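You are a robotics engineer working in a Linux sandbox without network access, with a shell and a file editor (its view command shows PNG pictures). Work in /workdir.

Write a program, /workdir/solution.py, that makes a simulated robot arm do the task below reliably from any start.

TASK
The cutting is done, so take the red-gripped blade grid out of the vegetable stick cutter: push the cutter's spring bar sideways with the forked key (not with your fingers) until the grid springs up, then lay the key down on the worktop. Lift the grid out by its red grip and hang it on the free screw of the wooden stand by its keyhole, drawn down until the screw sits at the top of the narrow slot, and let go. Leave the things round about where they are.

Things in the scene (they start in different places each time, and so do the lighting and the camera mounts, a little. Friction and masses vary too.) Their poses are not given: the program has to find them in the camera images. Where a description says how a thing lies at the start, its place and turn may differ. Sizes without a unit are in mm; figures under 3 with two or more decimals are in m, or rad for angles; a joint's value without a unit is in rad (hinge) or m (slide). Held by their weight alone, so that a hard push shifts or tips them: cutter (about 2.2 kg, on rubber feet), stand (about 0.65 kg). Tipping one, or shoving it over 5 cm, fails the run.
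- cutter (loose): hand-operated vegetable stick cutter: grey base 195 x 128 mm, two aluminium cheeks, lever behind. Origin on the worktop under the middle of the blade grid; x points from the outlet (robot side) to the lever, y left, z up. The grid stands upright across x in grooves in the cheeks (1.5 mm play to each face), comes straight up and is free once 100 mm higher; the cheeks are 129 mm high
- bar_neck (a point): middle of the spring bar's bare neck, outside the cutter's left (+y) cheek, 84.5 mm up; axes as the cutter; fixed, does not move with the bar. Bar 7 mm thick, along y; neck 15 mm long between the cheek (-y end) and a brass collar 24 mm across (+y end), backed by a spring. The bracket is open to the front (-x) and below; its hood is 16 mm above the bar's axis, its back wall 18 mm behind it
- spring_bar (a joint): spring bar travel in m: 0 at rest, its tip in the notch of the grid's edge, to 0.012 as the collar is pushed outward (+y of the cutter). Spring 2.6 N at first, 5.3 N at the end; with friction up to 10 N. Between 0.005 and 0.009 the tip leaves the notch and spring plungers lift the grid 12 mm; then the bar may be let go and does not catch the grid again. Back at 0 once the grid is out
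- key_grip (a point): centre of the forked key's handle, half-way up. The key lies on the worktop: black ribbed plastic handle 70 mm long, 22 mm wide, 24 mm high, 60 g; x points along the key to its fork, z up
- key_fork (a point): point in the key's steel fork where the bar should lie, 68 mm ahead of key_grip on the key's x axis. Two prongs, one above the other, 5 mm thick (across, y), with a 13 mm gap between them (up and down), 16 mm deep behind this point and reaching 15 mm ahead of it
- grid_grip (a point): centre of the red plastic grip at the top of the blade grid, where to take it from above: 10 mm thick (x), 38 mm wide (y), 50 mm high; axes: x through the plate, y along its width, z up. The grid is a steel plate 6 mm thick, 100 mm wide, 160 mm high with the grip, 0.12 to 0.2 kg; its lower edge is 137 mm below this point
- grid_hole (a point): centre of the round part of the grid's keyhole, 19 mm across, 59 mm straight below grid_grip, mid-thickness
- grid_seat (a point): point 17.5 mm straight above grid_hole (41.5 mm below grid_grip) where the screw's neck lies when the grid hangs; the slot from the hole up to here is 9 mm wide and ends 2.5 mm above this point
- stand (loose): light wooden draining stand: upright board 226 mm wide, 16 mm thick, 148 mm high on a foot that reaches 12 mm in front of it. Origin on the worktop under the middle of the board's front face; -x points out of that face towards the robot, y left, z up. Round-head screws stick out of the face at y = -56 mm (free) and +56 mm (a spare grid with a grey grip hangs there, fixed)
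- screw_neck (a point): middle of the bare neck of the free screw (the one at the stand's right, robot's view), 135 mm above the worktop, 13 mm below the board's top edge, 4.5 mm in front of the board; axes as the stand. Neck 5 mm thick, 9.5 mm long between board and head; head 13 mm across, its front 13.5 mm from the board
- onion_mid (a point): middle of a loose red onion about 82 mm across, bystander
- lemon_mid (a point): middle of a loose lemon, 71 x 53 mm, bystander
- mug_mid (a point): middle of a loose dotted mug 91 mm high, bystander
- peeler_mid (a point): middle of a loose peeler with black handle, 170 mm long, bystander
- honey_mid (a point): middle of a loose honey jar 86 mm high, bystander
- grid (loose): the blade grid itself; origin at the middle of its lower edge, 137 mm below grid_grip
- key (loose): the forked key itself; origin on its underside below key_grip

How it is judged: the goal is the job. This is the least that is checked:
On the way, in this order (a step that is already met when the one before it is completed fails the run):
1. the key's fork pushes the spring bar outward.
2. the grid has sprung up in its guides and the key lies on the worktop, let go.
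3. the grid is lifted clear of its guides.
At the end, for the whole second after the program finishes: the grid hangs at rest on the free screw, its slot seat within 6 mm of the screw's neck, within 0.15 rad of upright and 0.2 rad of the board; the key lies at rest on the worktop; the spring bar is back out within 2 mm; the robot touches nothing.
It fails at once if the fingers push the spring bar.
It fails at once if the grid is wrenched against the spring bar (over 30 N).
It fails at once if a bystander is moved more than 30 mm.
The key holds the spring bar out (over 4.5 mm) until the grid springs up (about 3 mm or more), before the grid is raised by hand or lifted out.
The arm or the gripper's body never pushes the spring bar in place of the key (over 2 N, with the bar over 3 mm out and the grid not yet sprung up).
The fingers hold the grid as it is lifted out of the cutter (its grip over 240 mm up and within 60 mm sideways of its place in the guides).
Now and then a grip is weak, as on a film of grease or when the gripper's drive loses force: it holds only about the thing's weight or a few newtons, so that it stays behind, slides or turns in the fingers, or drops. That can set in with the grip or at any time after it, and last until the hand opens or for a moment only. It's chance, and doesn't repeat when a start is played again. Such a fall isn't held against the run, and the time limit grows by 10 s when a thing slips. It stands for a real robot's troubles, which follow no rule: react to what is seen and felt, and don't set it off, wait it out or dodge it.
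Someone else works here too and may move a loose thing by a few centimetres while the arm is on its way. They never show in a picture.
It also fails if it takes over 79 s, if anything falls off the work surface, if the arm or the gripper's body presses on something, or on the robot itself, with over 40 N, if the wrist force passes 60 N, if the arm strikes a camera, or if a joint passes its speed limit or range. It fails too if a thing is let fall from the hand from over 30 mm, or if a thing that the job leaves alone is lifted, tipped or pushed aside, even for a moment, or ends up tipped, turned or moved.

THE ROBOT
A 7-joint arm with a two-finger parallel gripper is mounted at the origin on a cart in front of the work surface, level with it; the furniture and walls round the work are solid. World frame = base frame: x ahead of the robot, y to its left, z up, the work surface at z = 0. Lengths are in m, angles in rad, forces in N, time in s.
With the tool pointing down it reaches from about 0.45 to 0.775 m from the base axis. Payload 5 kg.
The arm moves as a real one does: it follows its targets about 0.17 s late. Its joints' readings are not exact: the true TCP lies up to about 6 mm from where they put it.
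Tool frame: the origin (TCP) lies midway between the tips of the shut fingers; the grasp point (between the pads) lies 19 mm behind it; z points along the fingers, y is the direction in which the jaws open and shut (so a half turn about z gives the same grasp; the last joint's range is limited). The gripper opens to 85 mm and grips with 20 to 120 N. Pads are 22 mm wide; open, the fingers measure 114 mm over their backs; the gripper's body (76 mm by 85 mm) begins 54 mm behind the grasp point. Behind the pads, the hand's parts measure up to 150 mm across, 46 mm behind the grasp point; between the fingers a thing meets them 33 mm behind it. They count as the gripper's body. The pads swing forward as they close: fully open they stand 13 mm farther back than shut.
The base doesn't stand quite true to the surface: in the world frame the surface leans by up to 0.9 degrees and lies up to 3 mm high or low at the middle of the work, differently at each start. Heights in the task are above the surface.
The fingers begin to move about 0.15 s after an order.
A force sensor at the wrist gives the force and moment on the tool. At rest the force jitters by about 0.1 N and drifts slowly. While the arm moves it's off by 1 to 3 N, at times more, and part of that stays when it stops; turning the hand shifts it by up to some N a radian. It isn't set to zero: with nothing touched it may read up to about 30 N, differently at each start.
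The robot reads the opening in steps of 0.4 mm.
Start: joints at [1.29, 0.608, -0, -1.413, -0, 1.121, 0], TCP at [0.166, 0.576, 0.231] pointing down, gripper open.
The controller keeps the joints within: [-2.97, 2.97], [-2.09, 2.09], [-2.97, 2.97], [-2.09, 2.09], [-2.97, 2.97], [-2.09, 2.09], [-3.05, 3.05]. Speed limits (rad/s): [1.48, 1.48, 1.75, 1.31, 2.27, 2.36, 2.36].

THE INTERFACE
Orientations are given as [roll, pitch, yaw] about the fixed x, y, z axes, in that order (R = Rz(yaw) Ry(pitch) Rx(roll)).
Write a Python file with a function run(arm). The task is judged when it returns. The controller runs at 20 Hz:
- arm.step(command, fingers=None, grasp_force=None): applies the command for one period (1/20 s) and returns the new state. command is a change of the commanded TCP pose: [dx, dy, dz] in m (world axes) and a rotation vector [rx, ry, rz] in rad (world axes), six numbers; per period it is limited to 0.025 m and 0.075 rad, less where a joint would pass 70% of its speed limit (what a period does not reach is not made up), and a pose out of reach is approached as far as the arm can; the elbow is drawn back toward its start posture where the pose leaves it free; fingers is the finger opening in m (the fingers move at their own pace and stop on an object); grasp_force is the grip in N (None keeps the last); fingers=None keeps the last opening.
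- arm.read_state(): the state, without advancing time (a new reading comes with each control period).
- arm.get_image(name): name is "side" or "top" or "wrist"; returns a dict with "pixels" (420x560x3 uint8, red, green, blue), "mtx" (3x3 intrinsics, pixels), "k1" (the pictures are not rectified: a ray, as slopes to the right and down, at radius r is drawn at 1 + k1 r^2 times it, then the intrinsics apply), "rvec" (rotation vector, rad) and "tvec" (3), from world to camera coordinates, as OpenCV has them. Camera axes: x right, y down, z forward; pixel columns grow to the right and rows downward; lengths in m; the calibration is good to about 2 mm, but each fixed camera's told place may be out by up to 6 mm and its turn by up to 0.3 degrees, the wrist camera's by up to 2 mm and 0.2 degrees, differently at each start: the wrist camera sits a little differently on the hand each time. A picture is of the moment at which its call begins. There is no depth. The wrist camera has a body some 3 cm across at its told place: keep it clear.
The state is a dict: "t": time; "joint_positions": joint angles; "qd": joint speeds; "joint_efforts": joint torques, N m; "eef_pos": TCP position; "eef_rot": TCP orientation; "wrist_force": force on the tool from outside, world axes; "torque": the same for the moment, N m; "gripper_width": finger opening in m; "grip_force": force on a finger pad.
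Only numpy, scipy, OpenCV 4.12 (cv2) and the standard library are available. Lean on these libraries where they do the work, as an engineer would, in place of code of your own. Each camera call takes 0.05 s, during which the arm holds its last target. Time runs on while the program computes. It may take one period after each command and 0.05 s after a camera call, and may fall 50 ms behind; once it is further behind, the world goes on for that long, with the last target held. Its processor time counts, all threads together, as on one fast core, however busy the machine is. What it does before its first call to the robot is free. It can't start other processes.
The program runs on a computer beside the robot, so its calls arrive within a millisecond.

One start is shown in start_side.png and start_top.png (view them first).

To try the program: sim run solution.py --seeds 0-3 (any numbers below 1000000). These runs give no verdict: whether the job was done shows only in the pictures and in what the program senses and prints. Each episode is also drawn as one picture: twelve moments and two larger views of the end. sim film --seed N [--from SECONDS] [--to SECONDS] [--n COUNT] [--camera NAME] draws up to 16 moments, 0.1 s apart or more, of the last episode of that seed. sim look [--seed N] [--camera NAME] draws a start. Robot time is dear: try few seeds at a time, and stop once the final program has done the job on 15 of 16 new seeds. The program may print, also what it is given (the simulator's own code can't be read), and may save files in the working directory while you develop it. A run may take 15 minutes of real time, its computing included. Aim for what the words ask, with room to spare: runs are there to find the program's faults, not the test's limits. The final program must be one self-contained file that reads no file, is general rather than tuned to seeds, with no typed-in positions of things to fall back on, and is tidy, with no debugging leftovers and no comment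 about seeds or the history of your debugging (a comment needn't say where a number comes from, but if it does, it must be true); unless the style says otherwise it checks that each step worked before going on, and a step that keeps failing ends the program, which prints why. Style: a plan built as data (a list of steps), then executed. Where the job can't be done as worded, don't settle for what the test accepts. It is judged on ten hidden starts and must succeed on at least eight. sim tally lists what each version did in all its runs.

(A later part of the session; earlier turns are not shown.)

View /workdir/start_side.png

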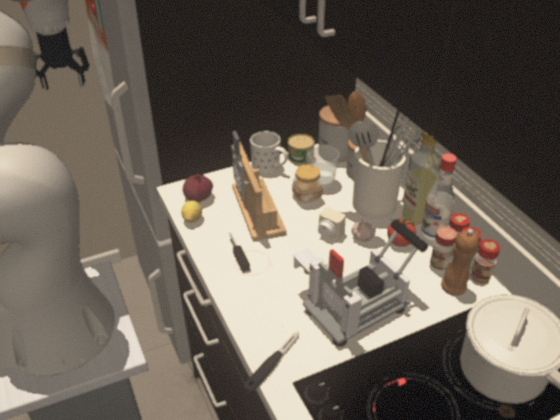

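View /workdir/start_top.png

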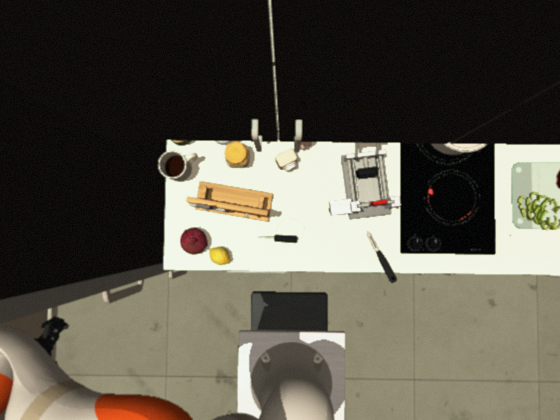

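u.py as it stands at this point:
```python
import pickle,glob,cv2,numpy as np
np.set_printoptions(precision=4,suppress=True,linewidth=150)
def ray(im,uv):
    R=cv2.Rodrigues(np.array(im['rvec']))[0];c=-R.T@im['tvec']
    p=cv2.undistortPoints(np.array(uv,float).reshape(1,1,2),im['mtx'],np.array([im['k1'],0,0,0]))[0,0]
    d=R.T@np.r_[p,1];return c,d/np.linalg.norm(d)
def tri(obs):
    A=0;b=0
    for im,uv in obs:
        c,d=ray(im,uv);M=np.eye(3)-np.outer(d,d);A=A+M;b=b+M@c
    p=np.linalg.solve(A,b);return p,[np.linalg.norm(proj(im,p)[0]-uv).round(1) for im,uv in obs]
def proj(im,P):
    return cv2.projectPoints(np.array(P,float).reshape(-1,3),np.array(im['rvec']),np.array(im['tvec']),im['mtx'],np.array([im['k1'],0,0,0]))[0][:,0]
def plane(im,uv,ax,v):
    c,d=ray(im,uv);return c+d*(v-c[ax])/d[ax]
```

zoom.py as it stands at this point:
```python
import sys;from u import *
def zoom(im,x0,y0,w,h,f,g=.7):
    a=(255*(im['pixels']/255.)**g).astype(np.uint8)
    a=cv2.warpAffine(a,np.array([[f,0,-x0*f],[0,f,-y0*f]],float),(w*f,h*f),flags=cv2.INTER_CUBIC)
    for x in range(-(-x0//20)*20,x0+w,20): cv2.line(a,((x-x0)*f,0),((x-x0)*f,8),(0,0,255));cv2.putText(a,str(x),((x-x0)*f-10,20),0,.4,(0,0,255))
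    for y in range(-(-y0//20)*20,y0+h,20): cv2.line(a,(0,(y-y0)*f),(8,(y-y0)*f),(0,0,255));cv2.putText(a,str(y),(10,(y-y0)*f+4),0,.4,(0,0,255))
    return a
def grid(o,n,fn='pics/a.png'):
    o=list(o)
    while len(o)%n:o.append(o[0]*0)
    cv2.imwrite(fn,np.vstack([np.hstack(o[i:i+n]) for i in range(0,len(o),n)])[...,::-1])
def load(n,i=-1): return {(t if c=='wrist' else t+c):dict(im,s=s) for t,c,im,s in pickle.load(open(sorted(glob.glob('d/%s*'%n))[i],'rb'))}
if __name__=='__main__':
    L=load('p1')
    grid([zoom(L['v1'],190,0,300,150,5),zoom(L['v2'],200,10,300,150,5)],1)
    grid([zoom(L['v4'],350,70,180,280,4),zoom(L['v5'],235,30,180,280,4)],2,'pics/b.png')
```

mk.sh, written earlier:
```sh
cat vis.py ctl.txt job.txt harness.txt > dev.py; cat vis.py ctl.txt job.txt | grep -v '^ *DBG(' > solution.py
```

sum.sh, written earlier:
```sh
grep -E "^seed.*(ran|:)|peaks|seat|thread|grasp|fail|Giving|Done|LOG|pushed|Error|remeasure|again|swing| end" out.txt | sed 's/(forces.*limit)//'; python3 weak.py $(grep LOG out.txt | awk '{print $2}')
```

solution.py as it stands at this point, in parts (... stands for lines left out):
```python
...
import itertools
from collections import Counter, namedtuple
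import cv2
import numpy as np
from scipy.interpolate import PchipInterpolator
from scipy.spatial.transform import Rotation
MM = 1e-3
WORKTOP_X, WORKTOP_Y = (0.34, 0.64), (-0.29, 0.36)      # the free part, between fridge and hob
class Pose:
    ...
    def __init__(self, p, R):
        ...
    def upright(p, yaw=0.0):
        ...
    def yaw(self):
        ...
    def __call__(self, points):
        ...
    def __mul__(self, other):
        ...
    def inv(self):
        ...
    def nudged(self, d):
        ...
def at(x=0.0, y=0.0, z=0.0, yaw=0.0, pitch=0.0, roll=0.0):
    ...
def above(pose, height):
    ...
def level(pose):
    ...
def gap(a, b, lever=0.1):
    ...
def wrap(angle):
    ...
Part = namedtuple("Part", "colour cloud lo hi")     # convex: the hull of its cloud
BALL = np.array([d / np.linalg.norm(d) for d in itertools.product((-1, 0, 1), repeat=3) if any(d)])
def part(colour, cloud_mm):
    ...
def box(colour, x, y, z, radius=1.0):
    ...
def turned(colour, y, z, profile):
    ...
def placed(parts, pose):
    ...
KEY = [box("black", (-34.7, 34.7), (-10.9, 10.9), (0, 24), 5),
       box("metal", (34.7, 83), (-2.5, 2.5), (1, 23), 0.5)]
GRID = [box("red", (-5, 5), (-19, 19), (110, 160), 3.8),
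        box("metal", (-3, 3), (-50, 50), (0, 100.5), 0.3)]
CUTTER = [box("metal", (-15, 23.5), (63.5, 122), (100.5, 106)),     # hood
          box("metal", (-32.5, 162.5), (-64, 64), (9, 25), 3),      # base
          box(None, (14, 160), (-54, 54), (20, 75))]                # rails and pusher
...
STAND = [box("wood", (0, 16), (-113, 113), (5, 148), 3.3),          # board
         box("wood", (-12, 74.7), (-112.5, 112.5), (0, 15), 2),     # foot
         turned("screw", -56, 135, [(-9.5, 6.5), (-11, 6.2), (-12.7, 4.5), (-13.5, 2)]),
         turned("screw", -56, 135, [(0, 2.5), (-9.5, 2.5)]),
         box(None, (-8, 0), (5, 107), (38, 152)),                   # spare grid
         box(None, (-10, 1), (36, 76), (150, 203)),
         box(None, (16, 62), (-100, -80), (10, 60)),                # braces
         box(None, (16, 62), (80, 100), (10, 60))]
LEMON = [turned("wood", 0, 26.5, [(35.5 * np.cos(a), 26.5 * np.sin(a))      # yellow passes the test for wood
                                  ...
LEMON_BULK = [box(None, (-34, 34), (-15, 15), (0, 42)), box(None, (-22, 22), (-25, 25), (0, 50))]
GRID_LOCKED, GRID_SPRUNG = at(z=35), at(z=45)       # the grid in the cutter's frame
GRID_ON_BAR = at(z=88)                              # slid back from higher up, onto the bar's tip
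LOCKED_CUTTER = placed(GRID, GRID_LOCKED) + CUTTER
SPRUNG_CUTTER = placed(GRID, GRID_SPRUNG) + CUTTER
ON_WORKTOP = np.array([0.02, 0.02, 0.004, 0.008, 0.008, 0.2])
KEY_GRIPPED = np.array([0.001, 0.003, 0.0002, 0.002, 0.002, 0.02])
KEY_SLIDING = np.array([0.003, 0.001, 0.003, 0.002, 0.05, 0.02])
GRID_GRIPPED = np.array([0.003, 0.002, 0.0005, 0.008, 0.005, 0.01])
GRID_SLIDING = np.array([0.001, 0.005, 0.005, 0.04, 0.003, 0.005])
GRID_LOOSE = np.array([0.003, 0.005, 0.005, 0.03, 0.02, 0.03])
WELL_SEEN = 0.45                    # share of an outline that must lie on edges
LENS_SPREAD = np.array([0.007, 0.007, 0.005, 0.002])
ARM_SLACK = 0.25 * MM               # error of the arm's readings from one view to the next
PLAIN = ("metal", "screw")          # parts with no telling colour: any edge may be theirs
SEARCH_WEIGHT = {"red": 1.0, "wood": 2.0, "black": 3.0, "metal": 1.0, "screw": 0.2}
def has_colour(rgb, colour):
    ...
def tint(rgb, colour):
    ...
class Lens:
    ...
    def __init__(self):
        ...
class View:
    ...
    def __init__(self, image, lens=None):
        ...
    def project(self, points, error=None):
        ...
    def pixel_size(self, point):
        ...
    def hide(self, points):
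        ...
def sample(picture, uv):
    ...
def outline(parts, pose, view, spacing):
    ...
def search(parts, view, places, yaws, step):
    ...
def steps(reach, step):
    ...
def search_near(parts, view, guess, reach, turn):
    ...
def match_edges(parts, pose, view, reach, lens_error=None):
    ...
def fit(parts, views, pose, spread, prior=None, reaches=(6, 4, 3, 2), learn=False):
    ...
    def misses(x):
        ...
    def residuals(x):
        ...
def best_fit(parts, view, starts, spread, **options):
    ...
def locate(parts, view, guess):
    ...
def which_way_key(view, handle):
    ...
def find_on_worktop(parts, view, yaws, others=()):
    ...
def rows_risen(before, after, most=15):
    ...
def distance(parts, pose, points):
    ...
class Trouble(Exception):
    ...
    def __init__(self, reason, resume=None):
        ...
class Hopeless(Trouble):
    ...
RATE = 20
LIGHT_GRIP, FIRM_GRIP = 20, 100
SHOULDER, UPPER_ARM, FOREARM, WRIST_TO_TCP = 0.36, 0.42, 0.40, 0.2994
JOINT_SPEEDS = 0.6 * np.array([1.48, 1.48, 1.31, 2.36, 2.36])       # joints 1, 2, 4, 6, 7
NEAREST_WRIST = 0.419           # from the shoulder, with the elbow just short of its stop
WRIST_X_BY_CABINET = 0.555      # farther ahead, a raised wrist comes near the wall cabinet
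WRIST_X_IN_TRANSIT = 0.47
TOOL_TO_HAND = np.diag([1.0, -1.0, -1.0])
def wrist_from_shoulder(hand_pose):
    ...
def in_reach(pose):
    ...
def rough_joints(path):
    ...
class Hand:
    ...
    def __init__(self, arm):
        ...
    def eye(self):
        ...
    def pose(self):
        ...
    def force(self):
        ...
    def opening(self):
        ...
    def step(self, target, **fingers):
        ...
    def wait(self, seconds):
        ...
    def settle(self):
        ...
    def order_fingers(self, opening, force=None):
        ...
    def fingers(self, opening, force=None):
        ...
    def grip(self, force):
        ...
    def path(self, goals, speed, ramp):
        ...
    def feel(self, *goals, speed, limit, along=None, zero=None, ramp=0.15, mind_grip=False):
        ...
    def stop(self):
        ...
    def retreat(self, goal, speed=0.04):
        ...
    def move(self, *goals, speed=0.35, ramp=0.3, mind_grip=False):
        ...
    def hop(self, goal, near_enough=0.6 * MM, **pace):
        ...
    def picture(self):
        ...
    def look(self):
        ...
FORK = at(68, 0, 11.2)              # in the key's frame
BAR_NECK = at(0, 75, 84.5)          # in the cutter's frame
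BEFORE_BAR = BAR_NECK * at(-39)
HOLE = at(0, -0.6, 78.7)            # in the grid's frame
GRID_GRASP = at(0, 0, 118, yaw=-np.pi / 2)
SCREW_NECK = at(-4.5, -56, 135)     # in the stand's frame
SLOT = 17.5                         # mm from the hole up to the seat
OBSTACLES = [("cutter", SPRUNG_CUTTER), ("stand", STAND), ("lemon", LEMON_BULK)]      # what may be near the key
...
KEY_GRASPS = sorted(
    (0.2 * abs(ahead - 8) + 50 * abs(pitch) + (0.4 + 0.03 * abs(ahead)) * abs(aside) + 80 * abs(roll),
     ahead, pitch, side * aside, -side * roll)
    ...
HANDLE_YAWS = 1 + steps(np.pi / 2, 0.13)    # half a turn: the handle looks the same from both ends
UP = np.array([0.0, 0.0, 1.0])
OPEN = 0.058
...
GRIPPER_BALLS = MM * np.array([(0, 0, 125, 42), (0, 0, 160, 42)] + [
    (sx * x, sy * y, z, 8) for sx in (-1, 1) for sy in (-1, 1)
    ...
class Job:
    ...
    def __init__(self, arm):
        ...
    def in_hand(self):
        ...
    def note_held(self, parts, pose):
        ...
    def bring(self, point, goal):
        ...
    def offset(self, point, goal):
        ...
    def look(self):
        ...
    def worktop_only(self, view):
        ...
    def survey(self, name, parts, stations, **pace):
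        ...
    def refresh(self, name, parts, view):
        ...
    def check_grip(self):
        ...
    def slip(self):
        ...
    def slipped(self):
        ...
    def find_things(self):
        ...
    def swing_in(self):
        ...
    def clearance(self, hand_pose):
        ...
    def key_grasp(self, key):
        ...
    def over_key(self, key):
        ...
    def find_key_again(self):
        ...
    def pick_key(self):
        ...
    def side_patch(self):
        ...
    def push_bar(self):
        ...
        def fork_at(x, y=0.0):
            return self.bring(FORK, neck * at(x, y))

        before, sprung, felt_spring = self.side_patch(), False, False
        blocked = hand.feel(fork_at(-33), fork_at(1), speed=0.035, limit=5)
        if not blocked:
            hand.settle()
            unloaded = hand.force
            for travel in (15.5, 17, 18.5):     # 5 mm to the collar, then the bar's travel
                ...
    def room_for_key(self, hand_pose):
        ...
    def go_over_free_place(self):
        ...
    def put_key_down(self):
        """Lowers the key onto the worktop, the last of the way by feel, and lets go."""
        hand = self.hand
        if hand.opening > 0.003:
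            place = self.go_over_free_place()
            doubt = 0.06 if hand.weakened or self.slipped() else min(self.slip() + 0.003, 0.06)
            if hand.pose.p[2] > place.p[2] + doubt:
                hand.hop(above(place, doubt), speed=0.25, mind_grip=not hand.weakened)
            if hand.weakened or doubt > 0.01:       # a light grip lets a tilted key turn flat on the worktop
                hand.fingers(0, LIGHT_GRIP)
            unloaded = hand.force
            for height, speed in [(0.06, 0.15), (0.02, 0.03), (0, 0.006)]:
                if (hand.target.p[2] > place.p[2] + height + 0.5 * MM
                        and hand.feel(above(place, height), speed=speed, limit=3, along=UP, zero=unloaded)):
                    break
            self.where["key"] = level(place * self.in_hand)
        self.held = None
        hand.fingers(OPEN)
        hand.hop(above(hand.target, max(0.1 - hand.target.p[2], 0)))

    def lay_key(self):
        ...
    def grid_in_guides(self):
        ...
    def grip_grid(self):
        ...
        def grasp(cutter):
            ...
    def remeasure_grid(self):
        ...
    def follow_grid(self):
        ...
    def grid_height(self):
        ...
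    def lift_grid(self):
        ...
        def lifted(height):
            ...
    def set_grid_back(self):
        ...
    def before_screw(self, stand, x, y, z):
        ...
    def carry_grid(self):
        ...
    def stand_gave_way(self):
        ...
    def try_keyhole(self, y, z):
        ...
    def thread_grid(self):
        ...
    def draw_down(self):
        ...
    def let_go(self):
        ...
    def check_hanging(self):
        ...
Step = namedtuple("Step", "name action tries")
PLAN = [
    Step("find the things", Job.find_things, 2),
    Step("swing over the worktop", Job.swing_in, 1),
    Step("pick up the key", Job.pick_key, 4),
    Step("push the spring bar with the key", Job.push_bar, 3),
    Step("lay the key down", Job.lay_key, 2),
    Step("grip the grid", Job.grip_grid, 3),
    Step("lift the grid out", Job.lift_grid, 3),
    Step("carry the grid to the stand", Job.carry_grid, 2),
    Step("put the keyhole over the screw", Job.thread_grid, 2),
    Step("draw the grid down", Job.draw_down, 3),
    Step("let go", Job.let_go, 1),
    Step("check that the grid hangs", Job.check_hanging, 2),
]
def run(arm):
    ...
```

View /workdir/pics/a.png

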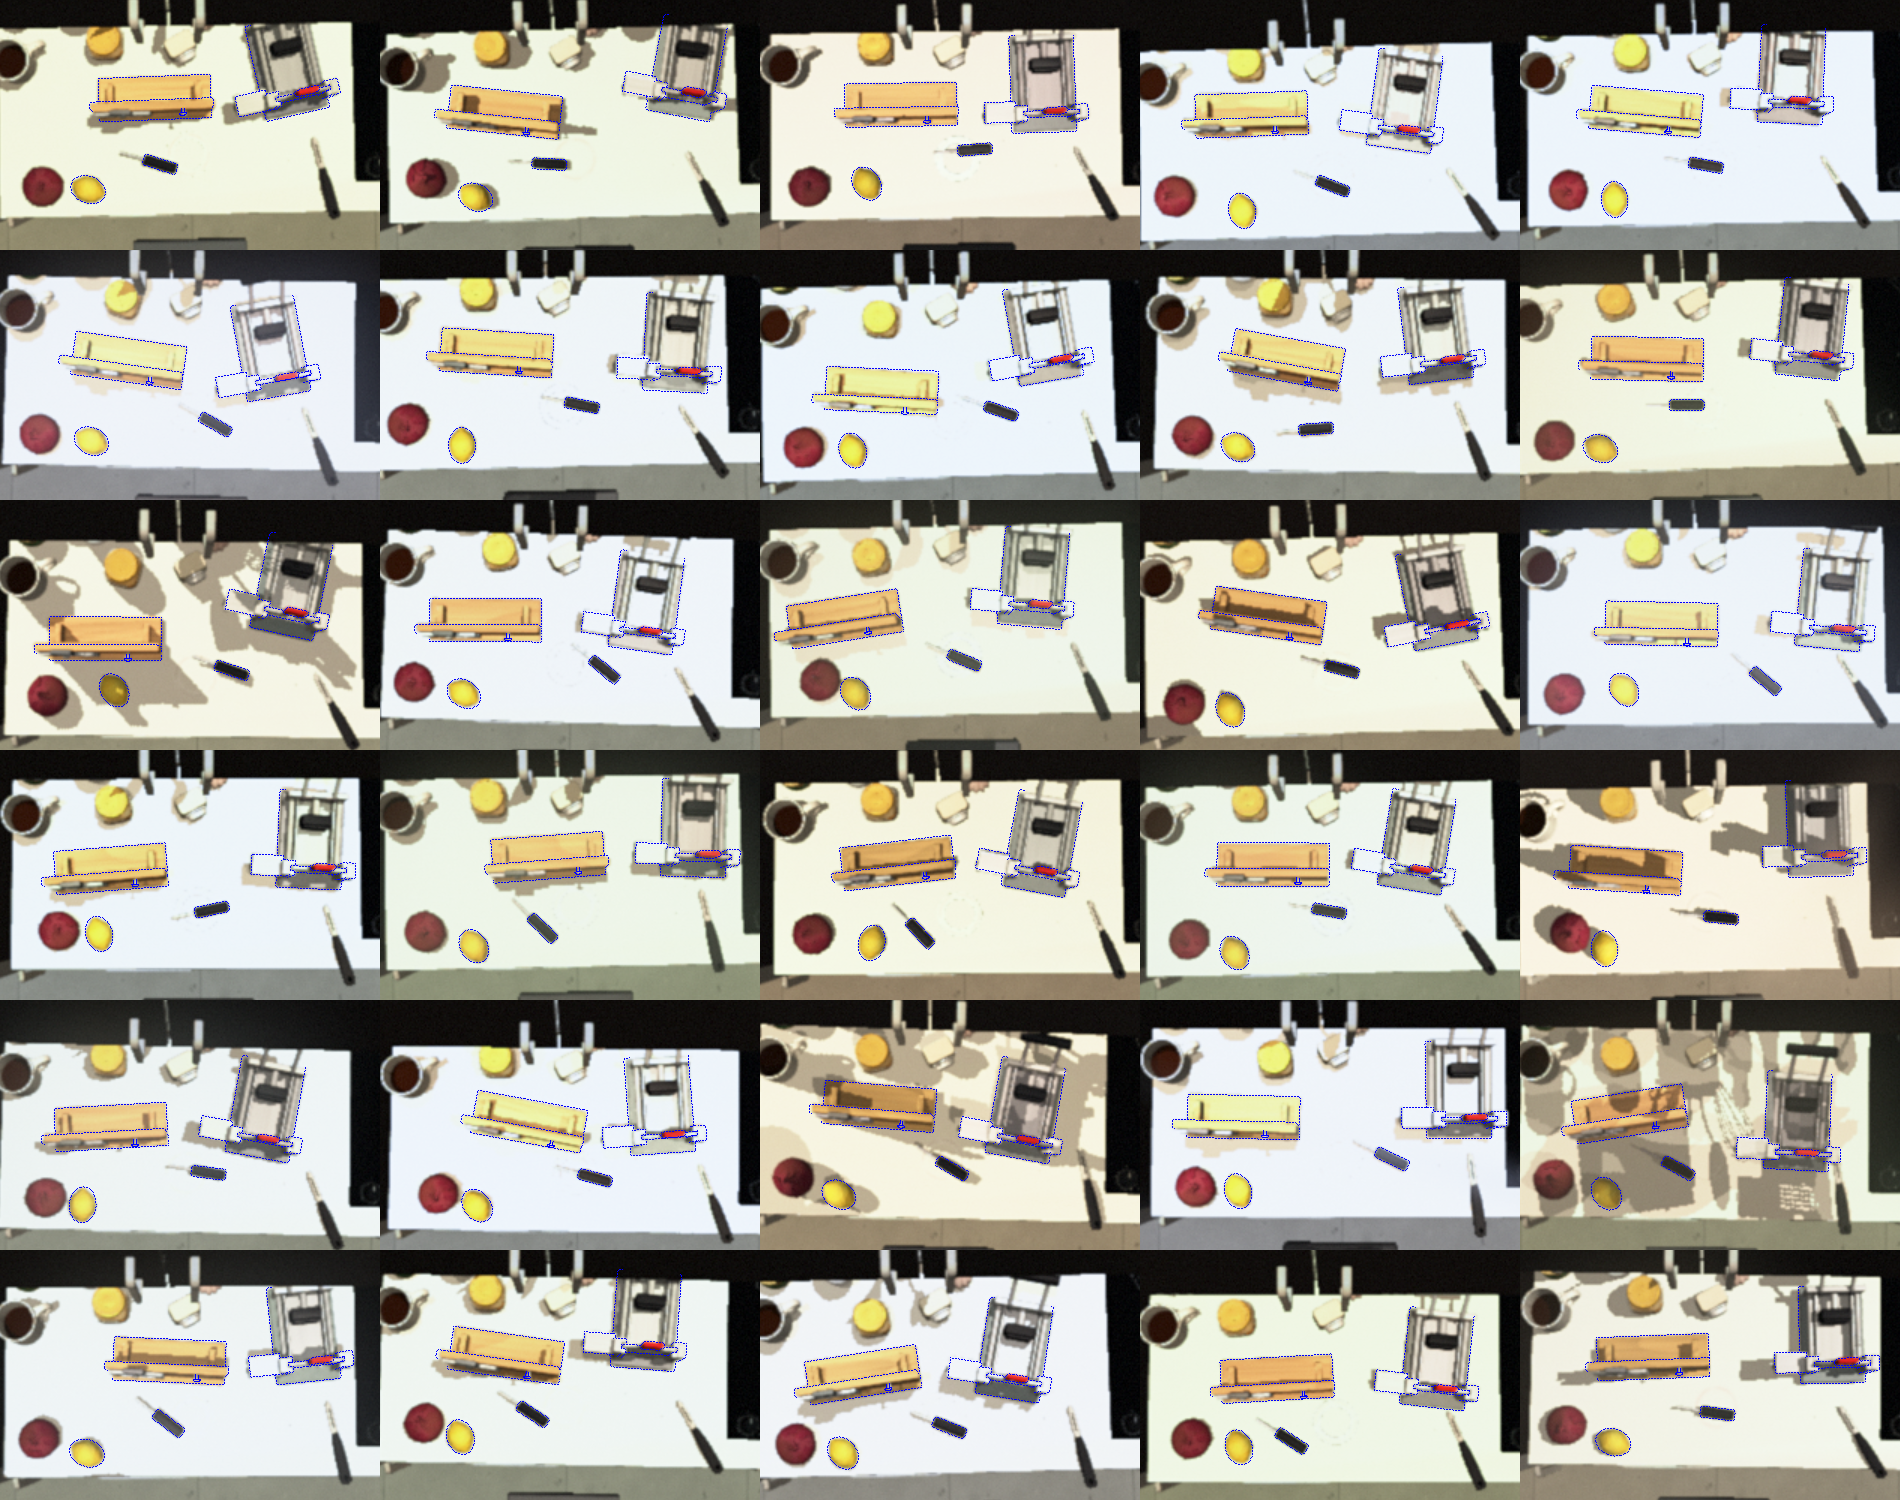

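```bash
cd /workdir; python3 - <<'E'
s=open('job.txt').read()
s=s.replace("for height, speed in [(0.06, 0.15), (0.02, 0.03), (0, 0.006)]","for height, speed, limit in [(0.06, 0.15, 12), (0.02, 0.03, 5), (0, 0.006, 3)]").replace("speed=speed, limit=3, along=UP, zero=unloaded","speed=speed, limit=limit, along=UP").replace("            unloaded = hand.force\n            for height","            for height")
open('job.txt','w').write(s)
E
sh mk.sh; cat dev.py > injC.py; cat >> injC.py <<'E'
_d=[];_st=Hand.step
def st(self,t,**k):
    if self.least_grip and self.opening>.015 and self.state['t']>12.3 and not _d: _d.append(1);print('INJECT');self.weakened=True
    _st(self,t,**k)
Hand.step=st
E
sim run injC.py --seeds 18 > out.txt; sh sum.sh; grep " lay" out.txt; sim run solution.py --seeds 100-105 | sed 's/(forces.*limit)//'
```

```text
seed 18: ran (67.92 s, 3.82 s of it while the program computed)
  peaks : {'wrist_N': 14.75, 'joint_speed': 0.59}; upsets: ['key was moved 35 mm at 4.4 s']
    8.6 grasp <[-10.  13.   5.] [0. 0. 0.]> 0.00577
    INJECT
    'push the spring bar with the key' failed, trying again: the grip on the key gave way
    24.8 grasp <[-10.   7.   5.] [0. 0. 0.]> 0.003094
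    36.4 pushed 15.5 8 [-0.59 -4.6   0.  ]
    50.1 sprung? 0.8522 0.7739
    60.4 thread False -4.176
    60.6 gaveway <[519.6 130.6   0.6] [-4. -3. 89.]> 1 0.04724
    61.2 thread False -0.1302
    61.4 gaveway <[519.6 130.5   0.7] [-5. -3. 89.]> 1 0.1041
    63.9 seat True 16.94 [-0.96 -0.48  5.89]
    64.1 gaveway <[519.8 130.4   0.5] [ 0. -0. 91.]> 1 0.7003
    66.6 end <[519.8  74.1  40.4] [-11.  -4.  95.]> 0.9222 <[-0.7  0.8  1.2] [-16.  -4.   2.]> <[-0.2 -0.1  0.2] [9. 3. 3.]>
    Done: the grid hangs on the stand and the key lies on the worktop.
    LOG r_22008052
seed 18 drawn, picture: /workdir/pics/film_28_18.png
    19.9 lay <[0.  0.  0.2] [0. 0. 0.]>
    42.6 lay <[-15.4  12.8   0.1] [ 0. -0.  0.]>
seed 100: ran (49.63 s, 2.98 s of it while the program computed)
  peaks : {'wrist_N': 4.86, 'joint_speed': 0.59}
  printed:
    Done: the grid hangs on the stand and the key lies on the worktop.
seed 101: ran (49.55 s, 3.1 s of it while the program computed)
  peaks : {'wrist_N': 7.87, 'joint_speed': 0.58}
  printed:
    Done: the grid hangs on the stand and the key lies on the worktop.
seed 102: ran (50.68 s, 2.68 s of it while the program computed)
  peaks : {'wrist_N': 7.63, 'joint_speed': 0.65}; upsets: ['key was moved 26 mm at 3.1 s']
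  printed:
    Done: the grid hangs on the stand and the key lies on the worktop.
seed 103: ran (49.55 s, 3.1 s of it while the program computed)
  peaks : {'wrist_N': 5.47, 'joint_speed': 0.58}; upsets: ['key was moved 18 mm at 3.2 s']
  printed:
    Done: the grid hangs on the stand and the key lies on the worktop.
seed 104: ran (49.85 s, 3.15 s of it while the program computed)
  peaks : {'wrist_N': 6.77, 'joint_speed': 0.59}
  printed:
    Done: the grid hangs on the stand and the key lies on the worktop.
seed 105: ran (52.83 s, 3.08 s of it while the program computed)
  peaks : {'wrist_N': 7.42, 'joint_speed': 0.58}; upsets: ['key was moved 29 mm at 4.4 s']
  printed:
    Done: the grid hangs on the stand and the key lies on the worktop.
seed 100 drawn, picture: /workdir/pics/film_34_100.png
seed 101 drawn, picture: /workdir/pics/film_34_101.png
seed 102 drawn, picture: /workdir/pics/film_34_102.png
seed 103 drawn, picture: /workdir/pics/film_34_103.png
seed 104 drawn, picture: /workdir/pics/film_34_104.png
seed 105 drawn, picture: /workdir/pics/film_34_105.png
6 run
```

```bash
cd /workdir; python3 - <<'E'
from u import *
np.set_printoptions(precision=1)
S=pickle.load(open('d/r_22008052.pkl','rb'))['st'];F=np.array([s['wrist_force'] for s in S]);F-=np.median(F,0)
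for s,f in zip(S,F):
    if np.linalg.norm(f)>6:print('%.2f'%s['t'],s['eef_pos']*1000,f,s['gripper_width'],s['grip_force'])
E
cat > ends.py <<'E'
import sys,glob,cv2,os;from zoom import grid
o=[]
for s in range(int(sys.argv[1]),int(sys.argv[2])+1):
    a=cv2.imread(max(glob.glob('pics/film_*_%d.png'%s),key=os.path.getmtime))[675:,:600,::-1].copy();cv2.putText(a,str(s),(500,30),0,1,(0,255,255),2);o.append(a)
grid(o,3 if len(o)<7 else 4)
E
python3 ends.py 100 105
```

View /workdir/pics/a.png

```text
10.03 [424.8 104.1   7.3] [-1.4 -0.1  7.7] 0.021750000000000002 21.371704638004303
10.07 [424.8 104.1   7.3] [-1.4 -0.2  7.4] 0.021750000000000002 21.33642554283142
10.12 [424.8 104.2   7.3] [-1.4 -0.1  7.4] 0.021750000000000002 21.33685737848282
10.22 [424.8 104.2   7.3] [-1.4 -0.1  7. ] 0.021750000000000002 21.30777418613434
12.43 [426.  103.6 146.3] [-1.8  1.8  5.5] 0.0195 101.21275124402018
12.47 [426.3 102.5 156.5] [-0.7 -0.7  7.4] 0.0195 101.22377001796849
19.62 [424.8 104.1   7.4] [-2.  -0.7 12.6] 0.0195 102.75227968872059
19.68 [424.8 104.2   7.4] [-3.  -0.9 16.3] 0.0195 103.2391552766785
19.73 [424.8 104.2   7.4] [-2.9 -0.8 15. ] 0.0195 103.15943778434303
19.77 [424.8 104.2   7.5] [-2.7 -0.7 12.7] 0.0195 103.02662369795144
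19.82 [424.8 104.1   7.5] [-2.6 -0.6 11.7] 0.0195 102.9530715738656
19.88 [424.8 104.2   7.4] [-2.5 -0.6 11. ] 0.0195 102.91372001578566
19.93 [424.8 104.1   7.5] [-2.4 -0.9 10.7] 0.0195 102.89302393386606
19.98 [424.9 104.1   7.5] [-2.3 -1.5 10.5] 0.0195 102.88954394753091
20.02 [424.8 104.1   7.5] [-2.2 -1.6 10.4] 0.0195 102.88750021602027
26.26 [422.1 108.6   6.8] [-1.2 -0.1  7.6] 0.021750000000000002 22.086996138095856
26.31 [422.  108.6   6.8] [-1.2 -0.1  7.2] 0.021750000000000002 22.053685784339905
26.36 [422.1 108.6   6.8] [-1.1 -0.2  7.3] 0.021750000000000002 22.05429643392563
26.46 [422.1 108.6   6.8] [-1.1 -0.1  7. ] 0.021750000000000002 22.022624909877777
42.36 [402.  108.5   6.8] [-1.2 -0.3  8.2] 0.0195 103.01649212837219
42.41 [402.  108.6   6.8] [-1.8 -0.3 10.6] 0.0195 103.30901384353638
42.46 [402.1 108.6   6.8] [-2.  -0.3 10.4] 0.0195 103.32189559936523
42.51 [402.  108.6   6.8] [-2.  -0.3  9.9] 0.0195 103.28153014183044
42.56 [402.  108.6   6.8] [-2.1  0.1  9.6] 0.0195 103.25869560241699
42.61 [402.  108.6   6.8] [-2.2  0.4  9.4] 0.0195 103.24535965919495
42.66 [402.  108.6   6.9] [-2.2  0.4  9.3] 0.0195 103.2374095916748
42.71 [402.  108.6   6.8] [-2.1  0.5  9.4] 0.0195 103.23237776756287
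42.76 [402.  108.6   6.9] [-2.1  0.4  9.3] 0.0195 103.22786450386047
63.68 [520.9  76.1 157.7] [-1.6 -0.5  8.6] 0.009000000000000001 98.98403763771057
63.73 [520.9  76.1 157.6] [-1.7 -0.5  8.4] 0.009000000000000001 99.04155135154724
63.78 [520.9  76.1 157.7] [-1.7 -0.4  6.7] 0.009000000000000001 98.87767195701599
```

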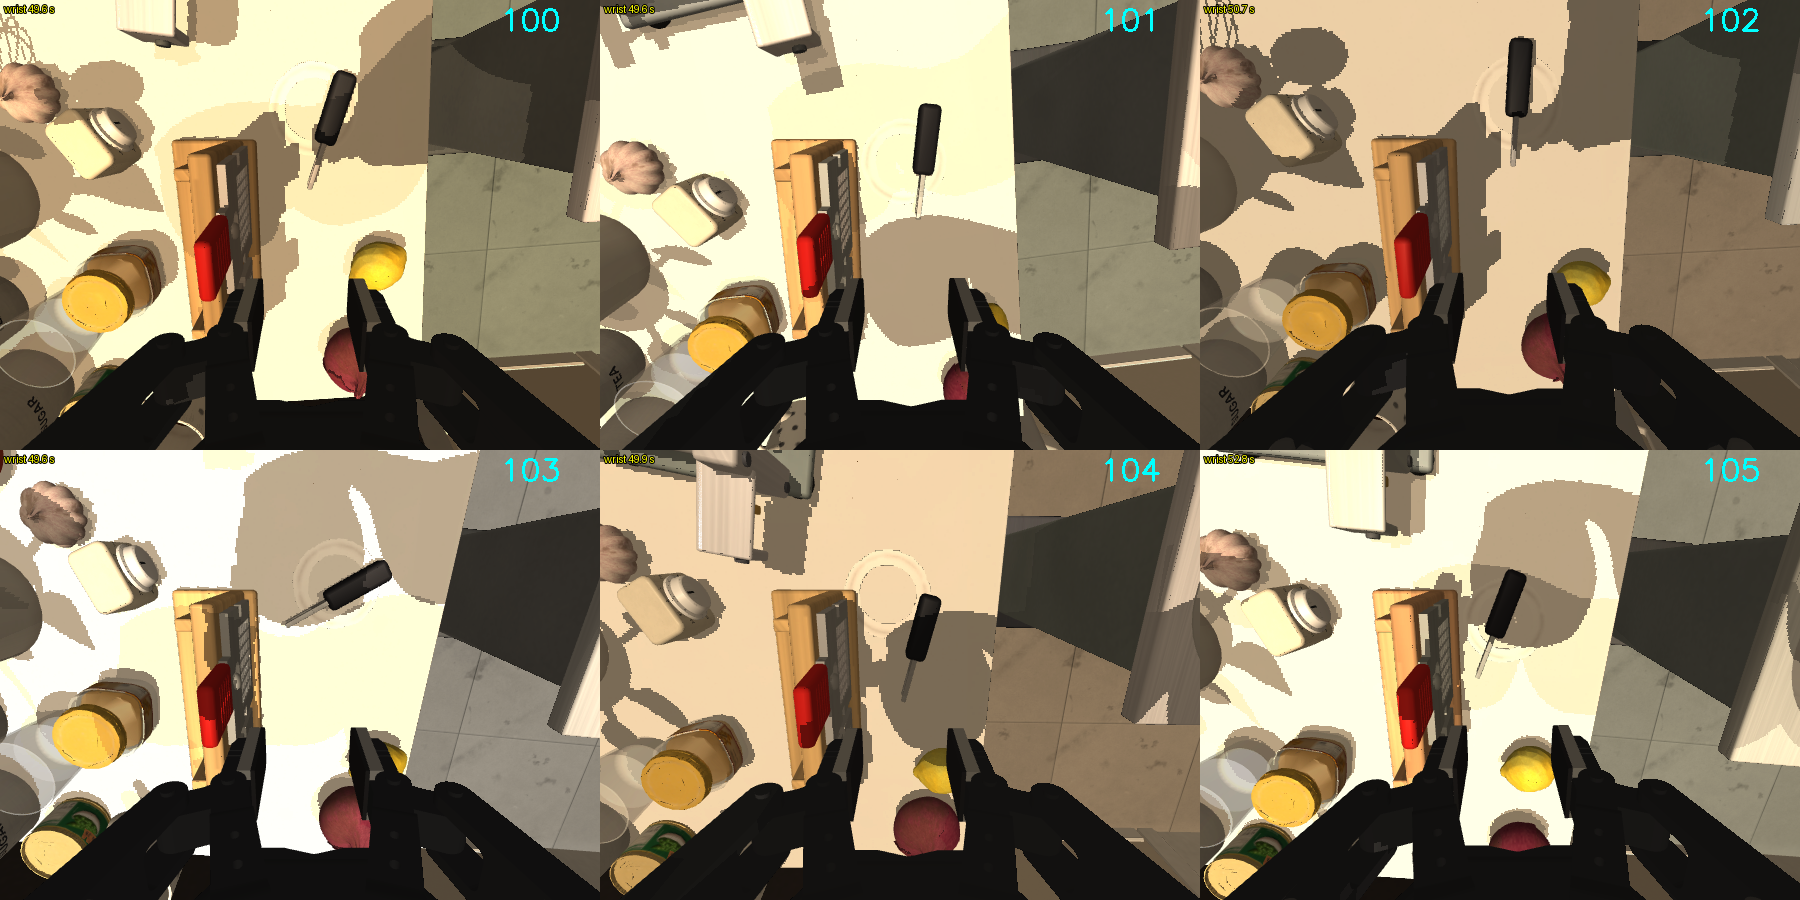

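```bash
cd /workdir; python3 - <<'E'
s=open('job.txt').read()
a=s.index("            if hand.weakened or doubt");b=s.index("            for height, speed, limit")
s=s[:a]+s[b:]
s=s.replace("doubt = 0.06 if hand.weakened or self.slipped() else min(self.slip() + 0.003, 0.06)","dangling = 0.075            # how much lower a key can reach that has turned in the fingers\n            doubt = dangling if hand.weakened or self.slipped() else min(self.slip() + 0.003, dangling)").replace("(0.06, 0.15, 12), (0.02, 0.03, 5)","(dangling, 0.15, 12), (0.02, 0.025, 5)")
open('job.txt','w').write(s)
E
sh mk.sh; sed -n '/def room_for_key/,$p' solution.py; sim run solution.py --seeds 200-207 | sed 's/(forces.*limit)//' | grep -v drawn
```

```text
    def room_for_key(self, hand_pose):
        key = (hand_pose * self.in_hand)([(x * MM, 0, 0.012) for x in (-35, 0, 35, 60, 83)])
        return min(self.clearance(hand_pose),
                   *(distance(parts, self.where[name], key).min() for name, parts in OBSTACLES))

    def go_over_free_place(self):
        """Carries the key over where it lay, or, in a weak grip, stays if there is room below."""
        hand, place = self.hand, self.key_place
        height = hand.pose.p[2] - place.p[2]
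        if np.linalg.norm((hand.pose.p - place.p)[:2]) < 0.01:
            return place
        below = in_reach(Pose(hand.pose.p - [0.015, 0, height], hand.pose.R))
        if hand.weakened and self.room_for_key(below) > 0.003:
            hand.hop(above(below, height))
            return below
        hand.hop(above(place, max(height, 0.22 if self.slipped() else 0.17)))
        self.refresh("stand", STAND, self.look())
        nearby = [in_reach(Pose(place.p + [x, y, 0], place.R)) for x in steps(0.02, 0.01) for y in steps(0.04, 0.02)]
        return max(nearby, key=lambda p: min(self.room_for_key(p), 0.008) - 0.05 * gap(p, place))

    def put_key_down(self):
        """Lowers the key onto the worktop, the last of the way by feel, and lets go."""
        hand = self.hand
        if hand.opening > 0.003:
            place = self.go_over_free_place()
            dangling = 0.075            # how much lower a key can reach that has turned in the fingers
            doubt = dangling if hand.weakened or self.slipped() else min(self.slip() + 0.003, dangling)
            if hand.pose.p[2] > place.p[2] + doubt:
                hand.hop(above(place, doubt), speed=0.25, mind_grip=not hand.weakened)
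            for height, speed, limit in [(dangling, 0.15, 12), (0.02, 0.025, 5), (0, 0.006, 3)]:
                if (hand.target.p[2] > place.p[2] + height + 0.5 * MM
                        and hand.feel(above(place, height), speed=speed, limit=limit, along=UP)):
                    break
            self.where["key"] = level(place * self.in_hand)
        self.held = None
        hand.fingers(OPEN)
        hand.hop(above(hand.target, max(0.1 - hand.target.p[2], 0)))

    def lay_key(self):
        if self.held:
            self.put_key_down()
        if locate(KEY, self.worktop_only(self.hand.look()), self.where["key"])[1] < WELL_SEEN:
            self.find_key_again()

    # ------------------------------------------------------------ the grid

    def grid_in_guides(self):
        """The grid's pose in the cutter's frame after it has slid back."""
        cutter, views = self.where["cutter"], []
        for station in (at(-15, 20, 265, -np.pi / 2), at(-70, 50, 275, -np.pi / 2)):
            self.hand.hop(level(cutter) * station)
            views.append(self.hand.look())
        cutter, _ = locate(CUTTER, views[-1], cutter)
        starts = [GRID_SPRUNG] + [GRID_ON_BAR * at(z=-50 * roll, roll=roll) for roll in (0, 0.05, 0.1)]
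        fits = [fit(GRID[:1], views, cutter * start, GRID_LOOSE, reaches=(12, 6, 3, 2)) for start in starts]
        grid, shares = max(fits, key=lambda f: min(f[1]))
        if min(shares) < WELL_SEEN:
            raise Hopeless("the grid has fallen out of its guides")
        return GRID_SPRUNG if gap(cutter.inv() * grid, GRID_SPRUNG) < 8 * MM else cutter.inv() * grid

    def grip_grid(self):
        hand = self.hand
        grid = self.grid_in_guides() if self.grid_slid else GRID_SPRUNG
        parts, over = placed(GRID, grid) + CUTTER, Pose.upright([0, 0, grid.p[2]])

        def grasp(cutter):
            return cutter * grid * GRID_GRASP * at(y=-hand.eye(self.jaws_from_eye)[1] / MM)

        self.survey("cutter", parts, [lambda c: level(c) * over * at(-70, 60, 205, -np.pi / 2),
                                      lambda c: level(c) * over * at(-12, 0, 175, -np.pi / 2), grasp])
        cutter, view = self.where["cutter"], hand.look()
        free, locked = (best_fit(model, view, [cutter], ON_WORKTOP)[1] for model in (parts, LOCKED_CUTTER))
        if locked > free and not self.grid_slid:
            hand.hop(above(hand.target, 0.08))
            raise Trouble("the grid is still locked", resume="pick up the key")
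        hand.retreat(grasp(cutter))
        hand.grip(FIRM_GRIP)
        view = hand.picture()
        pose, (share,) = fit(GRID[:1], [view], cutter * grid, GRID_GRIPPED)
        if hand.weakened or share < WELL_SEEN or not 0.006 < hand.opening < 0.014:
            hand.fingers(OPEN)
            raise Trouble("the fingers have no sound hold on the red grip")
        self.note_held(GRID, pose)

    def remeasure_grid(self):
        """Finds the grid again after it has slid or swung between the pads."""
        view, sideways = self.hand.picture(), self.hand.eye(self.jaws_from_eye)[1] / MM
        starts = [self.hand.pose * at(0, sideways, 15, pitch=swing) * at(z=-15 - drop) * GRID_GRASP.inv()
                  for drop in range(0, 41, 8) for swing in steps(0.24, 0.12)]
        pose, _ = best_fit(GRID, view, starts, GRID_SLIDING, reaches=(12, 6, 2))
        self.note_held(GRID, fit(GRID, [view], pose, GRID_SLIDING)[0])

    def follow_grid(self):
        self.check_grip()
        if self.slipped():
            self.remeasure_grid()

    def grid_height(self):
        """Of the held grid's lower edge in the cutter, in mm."""
        return self.offset(at(), self.where["cutter"])[2] / MM

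    def lift_grid(self):
        hand, start, start_height = self.hand, self.hand.target, self.grid_height()
        lean = np.clip((start.p[0] - WRIST_X_BY_CABINET) / 0.42, 0, 0.02)   # within the play of the grooves
        mouth = self.where["cutter"] * at(z=110)

        def lifted(height):
            return mouth * at(pitch=-lean) * at(z=height - start_height) * mouth.inv() * start

        stopped = hand.feel(lifted(start_height + 15), lifted(110), speed=0.075, limit=14, ramp=0.3, mind_grip=True)
        hand.settle()
        slid = hand.weakened or hand.opening < 0.004 or self.slipped()
        if stopped or slid:                 # it is still in its guides, and can be set down there
            self.set_grid_back()
            raise Trouble("the grip on the grid gave way" if slid else "the grid sticks", resume="grip the grid")
        if hand.feel(lifted(147), speed=0.1, limit=14, ramp=0.3):
            raise Hopeless("the grid caught at the top of its guides")

    def set_grid_back(self):
        """Lowers the grid onto the plungers, or onto the bar if it is past that, and lets go."""
        hand = self.hand
        if hand.opening > 0.004:
            self.remeasure_grid()
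            height, bar = self.grid_height(), GRID_ON_BAR.p[2] / MM
            rest = bar if height > bar - 8 else GRID_SPRUNG.p[2] / MM
            if height > rest + 4:
                down = self.where["cutter"].R[:, 2] * (rest + 4 - height) * MM
                hand.feel(Pose(hand.target.p + down, hand.target.R), speed=0.02, limit=6, along=UP)
        self.held, self.grid_slid = None, True
        hand.fingers(OPEN)

    def before_screw(self, stand, x, y, z):
        return self.bring(HOLE, stand * SCREW_NECK * at(x, y, z))

    def carry_grid(self):
        """Across to the stand, drawn back from the handles of the wall cabinet."""
        start, goal = self.hand.target, self.before_screw(level(self.where["stand"]), -100, -10, 55)
        x, z = min(start.p[0], WRIST_X_IN_TRANSIT), start.p[2]
        self.hand.move(Pose([x, start.p[1] + 0.02, z], start.R), Pose([goal.p[0], goal.p[1], z - 0.01], goal.R), goal,
                       speed=0.25, ramp=0.5)
        self.check_grip()

    def stand_gave_way(self):
        """Whether the screw has been pushed back: the stand slides at a force too small to feel."""
        before = self.where["stand"]
        view = self.look()
        now, share = locate(STAND, view, before)
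        push = (before * SCREW_NECK).inv()(now(SCREW_NECK.p))[0]
        if share < WELL_SEEN or push < 2 * MM:
            return False
        self.where["stand"] = Pose([*now.p[:2], before.p[2]], at(yaw=now.yaw - before.yaw).R @ before.R)
        return True

    def try_keyhole(self, y, z):
        """One try to pass the keyhole over the screw's head, aimed y, z mm off; backs out if it fails."""
        hand, stand = self.hand, self.where["stand"]
        hand.move(self.before_screw(stand, -15, y, z), speed=0.05, ramp=0.15)
        for goal in (-4, 0):        # just past the head, then the middle of the neck
            touched = hand.feel(self.before_screw(stand, goal, y, z), speed=0.016, limit=1.5, along=-stand.R[:, 0])
            hand.wait(0.1)
            depth = self.offset(HOLE, stand * SCREW_NECK)[0] / MM
            if self.stand_gave_way() or (touched and depth < -3.5):
                hand.retreat(self.before_screw(stand, -16, y, z))
                hand.settle()
                return False
        if touched:                 # on the board
            hand.retreat(self.before_screw(stand, depth - 1, y, z))
        return True

    def thread_grid(self):
        self.follow_grid()
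        self.survey("stand", STAND, [lambda s: self.before_screw(level(s), -100, -10, 55),
                                     lambda s: self.before_screw(level(s), -42, 55, 50),
                                     lambda s: self.before_screw(s, -26, 0, 0)], speed=0.18)
        for y, z in [(0, 0), (0, 3.5), (0, -3.5), (3, 0), (-3, 0)]:
            self.follow_grid()
            if self.try_keyhole(y, z):
                return
        self.hand.retreat(self.before_screw(self.where["stand"], -40, 0, 0))
        raise Trouble("the keyhole does not go over the screw's head")

    def draw_down(self):
        hand, into_board = self.hand, self.where["stand"].R[:, 0]
        top, hanging = hand.target, hand.wait(0.15)
        touched = (hand.feel(top * at(z=-13), speed=0.014, limit=3, along=UP, zero=hanging)
                   or hand.feel(top * at(z=-24), speed=0.006, limit=2.2, along=UP, zero=hanging))
        travel = (top.p - hand.pose.p)[2] / MM
        if hand.opening < 0.004 or (hand.weakened and not touched):
            return                  # a weak grip leaves the grid on the screw without a telling force
        if not touched or travel < SLOT - 5 or self.stand_gave_way():
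            hand.retreat(top, speed=0.02)
            hand.feel(Pose(top.p - 0.04 * into_board, top.R), speed=0.02, limit=1.5, along=into_board)
            raise Trouble("the screw did not come to the top of the slot", resume="put the keyhole over the screw")

    def let_go(self):
        """Opens and leaves upward, leaning back so that the wrist misses the cabinet's handles."""
        hand = self.hand
        self.held = None
        hand.fingers(0.04)
        back = -self.where["stand"].R[:, 0]
        leaning = Pose(hand.target.p, at(pitch=-0.08).R @ hand.target.R)
        away = Pose(hand.target.p + 0.065 * UP + 0.055 * back, hand.target.R)
        hand.move(above(leaning, 0.02), above(leaning, 0.06), away, speed=0.15, ramp=0.2)

    def check_hanging(self):
        view = self.hand.look()
        for _ in range(8):          # until it has stopped swinging
            self.hand.wait(0.15)
            earlier, view = view, self.hand.look()
            change = cv2.blur(tint(view.rgb, "red") - tint(earlier.rgb, "red"), (3, 3)) * view.usable
            if (np.abs(change) > 0.3).sum() < 30:
                break
        stand, _ = locate(STAND, view, self.where["stand"])
        seat = HOLE * at(z=SLOT)
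        grid, (share,) = fit(GRID, [view], stand * SCREW_NECK * seat.inv(), GRID_LOOSE, reaches=(10, 6, 3, 2))
        if share < WELL_SEEN or np.linalg.norm(grid(seat.p) - stand(SCREW_NECK.p)) > 5 * MM:
            self.hand.wait(0.5)
            raise Trouble("the grid is not seen hanging on the screw")


Step = namedtuple("Step", "name action tries")

PLAN = [
    Step("find the things", Job.find_things, 2),
    Step("swing over the worktop", Job.swing_in, 1),
    Step("pick up the key", Job.pick_key, 4),
    Step("push the spring bar with the key", Job.push_bar, 3),
    Step("lay the key down", Job.lay_key, 2),
    Step("grip the grid", Job.grip_grid, 3),
    Step("lift the grid out", Job.lift_grid, 3),
    Step("carry the grid to the stand", Job.carry_grid, 2),
    Step("put the keyhole over the screw", Job.thread_grid, 2),
    Step("draw the grid down", Job.draw_down, 3),
    Step("let go", Job.let_go, 1),
    Step("check that the grid hangs", Job.check_hanging, 2),
]


def run(arm):
    job, names = Job(arm), [step.name for step in PLAN]
    failures, index = Counter(), 0
    while index < len(PLAN):
        step = PLAN[index]
        try:
            step.action(job)
            index += 1
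        except Trouble as trouble:
            failures[step.name] += 1
            if isinstance(trouble, Hopeless) or failures[step.name] >= step.tries:
                print(f"Giving up at '{step.name}': {trouble}")
                return
            print(f"'{step.name}' failed, trying again: {trouble}")
            index = names.index(trouble.resume or step.name)
    print("Done: the grid hangs on the stand and the key lies on the worktop.")
seed 200: ran (48.64 s, 3.04 s of it while the program computed)
  peaks : {'wrist_N': 7.76, 'joint_speed': 0.59}
  printed:
    Done: the grid hangs on the stand and the key lies on the worktop.
seed 201: ran (50.14 s, 2.79 s of it while the program computed)
  peaks : {'wrist_N': 7.57, 'joint_speed': 0.58}
  printed:
    Done: the grid hangs on the stand and the key lies on the worktop.
seed 202: ran (62.43 s, 3.23 s of it while the program computed)
  peaks : {'wrist_N': 8.94, 'joint_speed': 0.59}
  printed:
    'pick up the key' failed, trying again: the key did not come up with the hand
    Done: the grid hangs on the stand and the key lies on the worktop.
seed 203: ran (53.34 s, 2.99 s of it while the program computed)
  peaks : {'wrist_N': 8.43, 'joint_speed': 0.6}; upsets: ['key was moved 23 mm at 4.5 s']
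  printed:
    Done: the grid hangs on the stand and the key lies on the worktop.
seed 204: ran (48.63 s, 2.68 s of it while the program computed)
  peaks : {'wrist_N': 7.32, 'joint_speed': 0.58}
  printed:
    Done: the grid hangs on the stand and the key lies on the worktop.
seed 205: ran (66.98 s, 3.63 s of it while the program computed)
  peaks : {'wrist_N': 8.0, 'joint_speed': 0.61}; upsets: ['key was moved 21 mm at 4.3 s']
  printed:
    'pick up the key' failed, trying again: the fingers have no sound grip on the key's handle
    'pick up the key' failed, trying again: the fingers have no sound grip on the key's handle
    Done: the grid hangs on the stand and the key lies on the worktop.
seed 206: ran (76.24 s, 3.89 s of it while the program computed)
  peaks : {'wrist_N': 4.87, 'joint_speed': 0.59}; upsets: ['key was moved 22 mm at 4.4 s']
  printed:
    'put the keyhole over the screw' failed, trying again: the keyhole does not go over the screw's head
    Giving up at 'put the keyhole over the screw': the keyhole does not go over the screw's head
seed 207: ran (82.93 s, 3.73 s of it while the program computed)
  peaks : {'wrist_N': 19.57, 'joint_speed': 0.59}; upsets: ['key was moved 16 mm at 2.9 s']
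  printed:
    'push the spring bar with the key' failed, trying again: the grip on the key gave way
    'pick up the key' failed, trying again: the key did not come up with the hand
    'pick up the key' failed, trying again: the key did not come up with the hand
    Done: the grid hangs on the stand and the key lies on the worktop.
8 run
```

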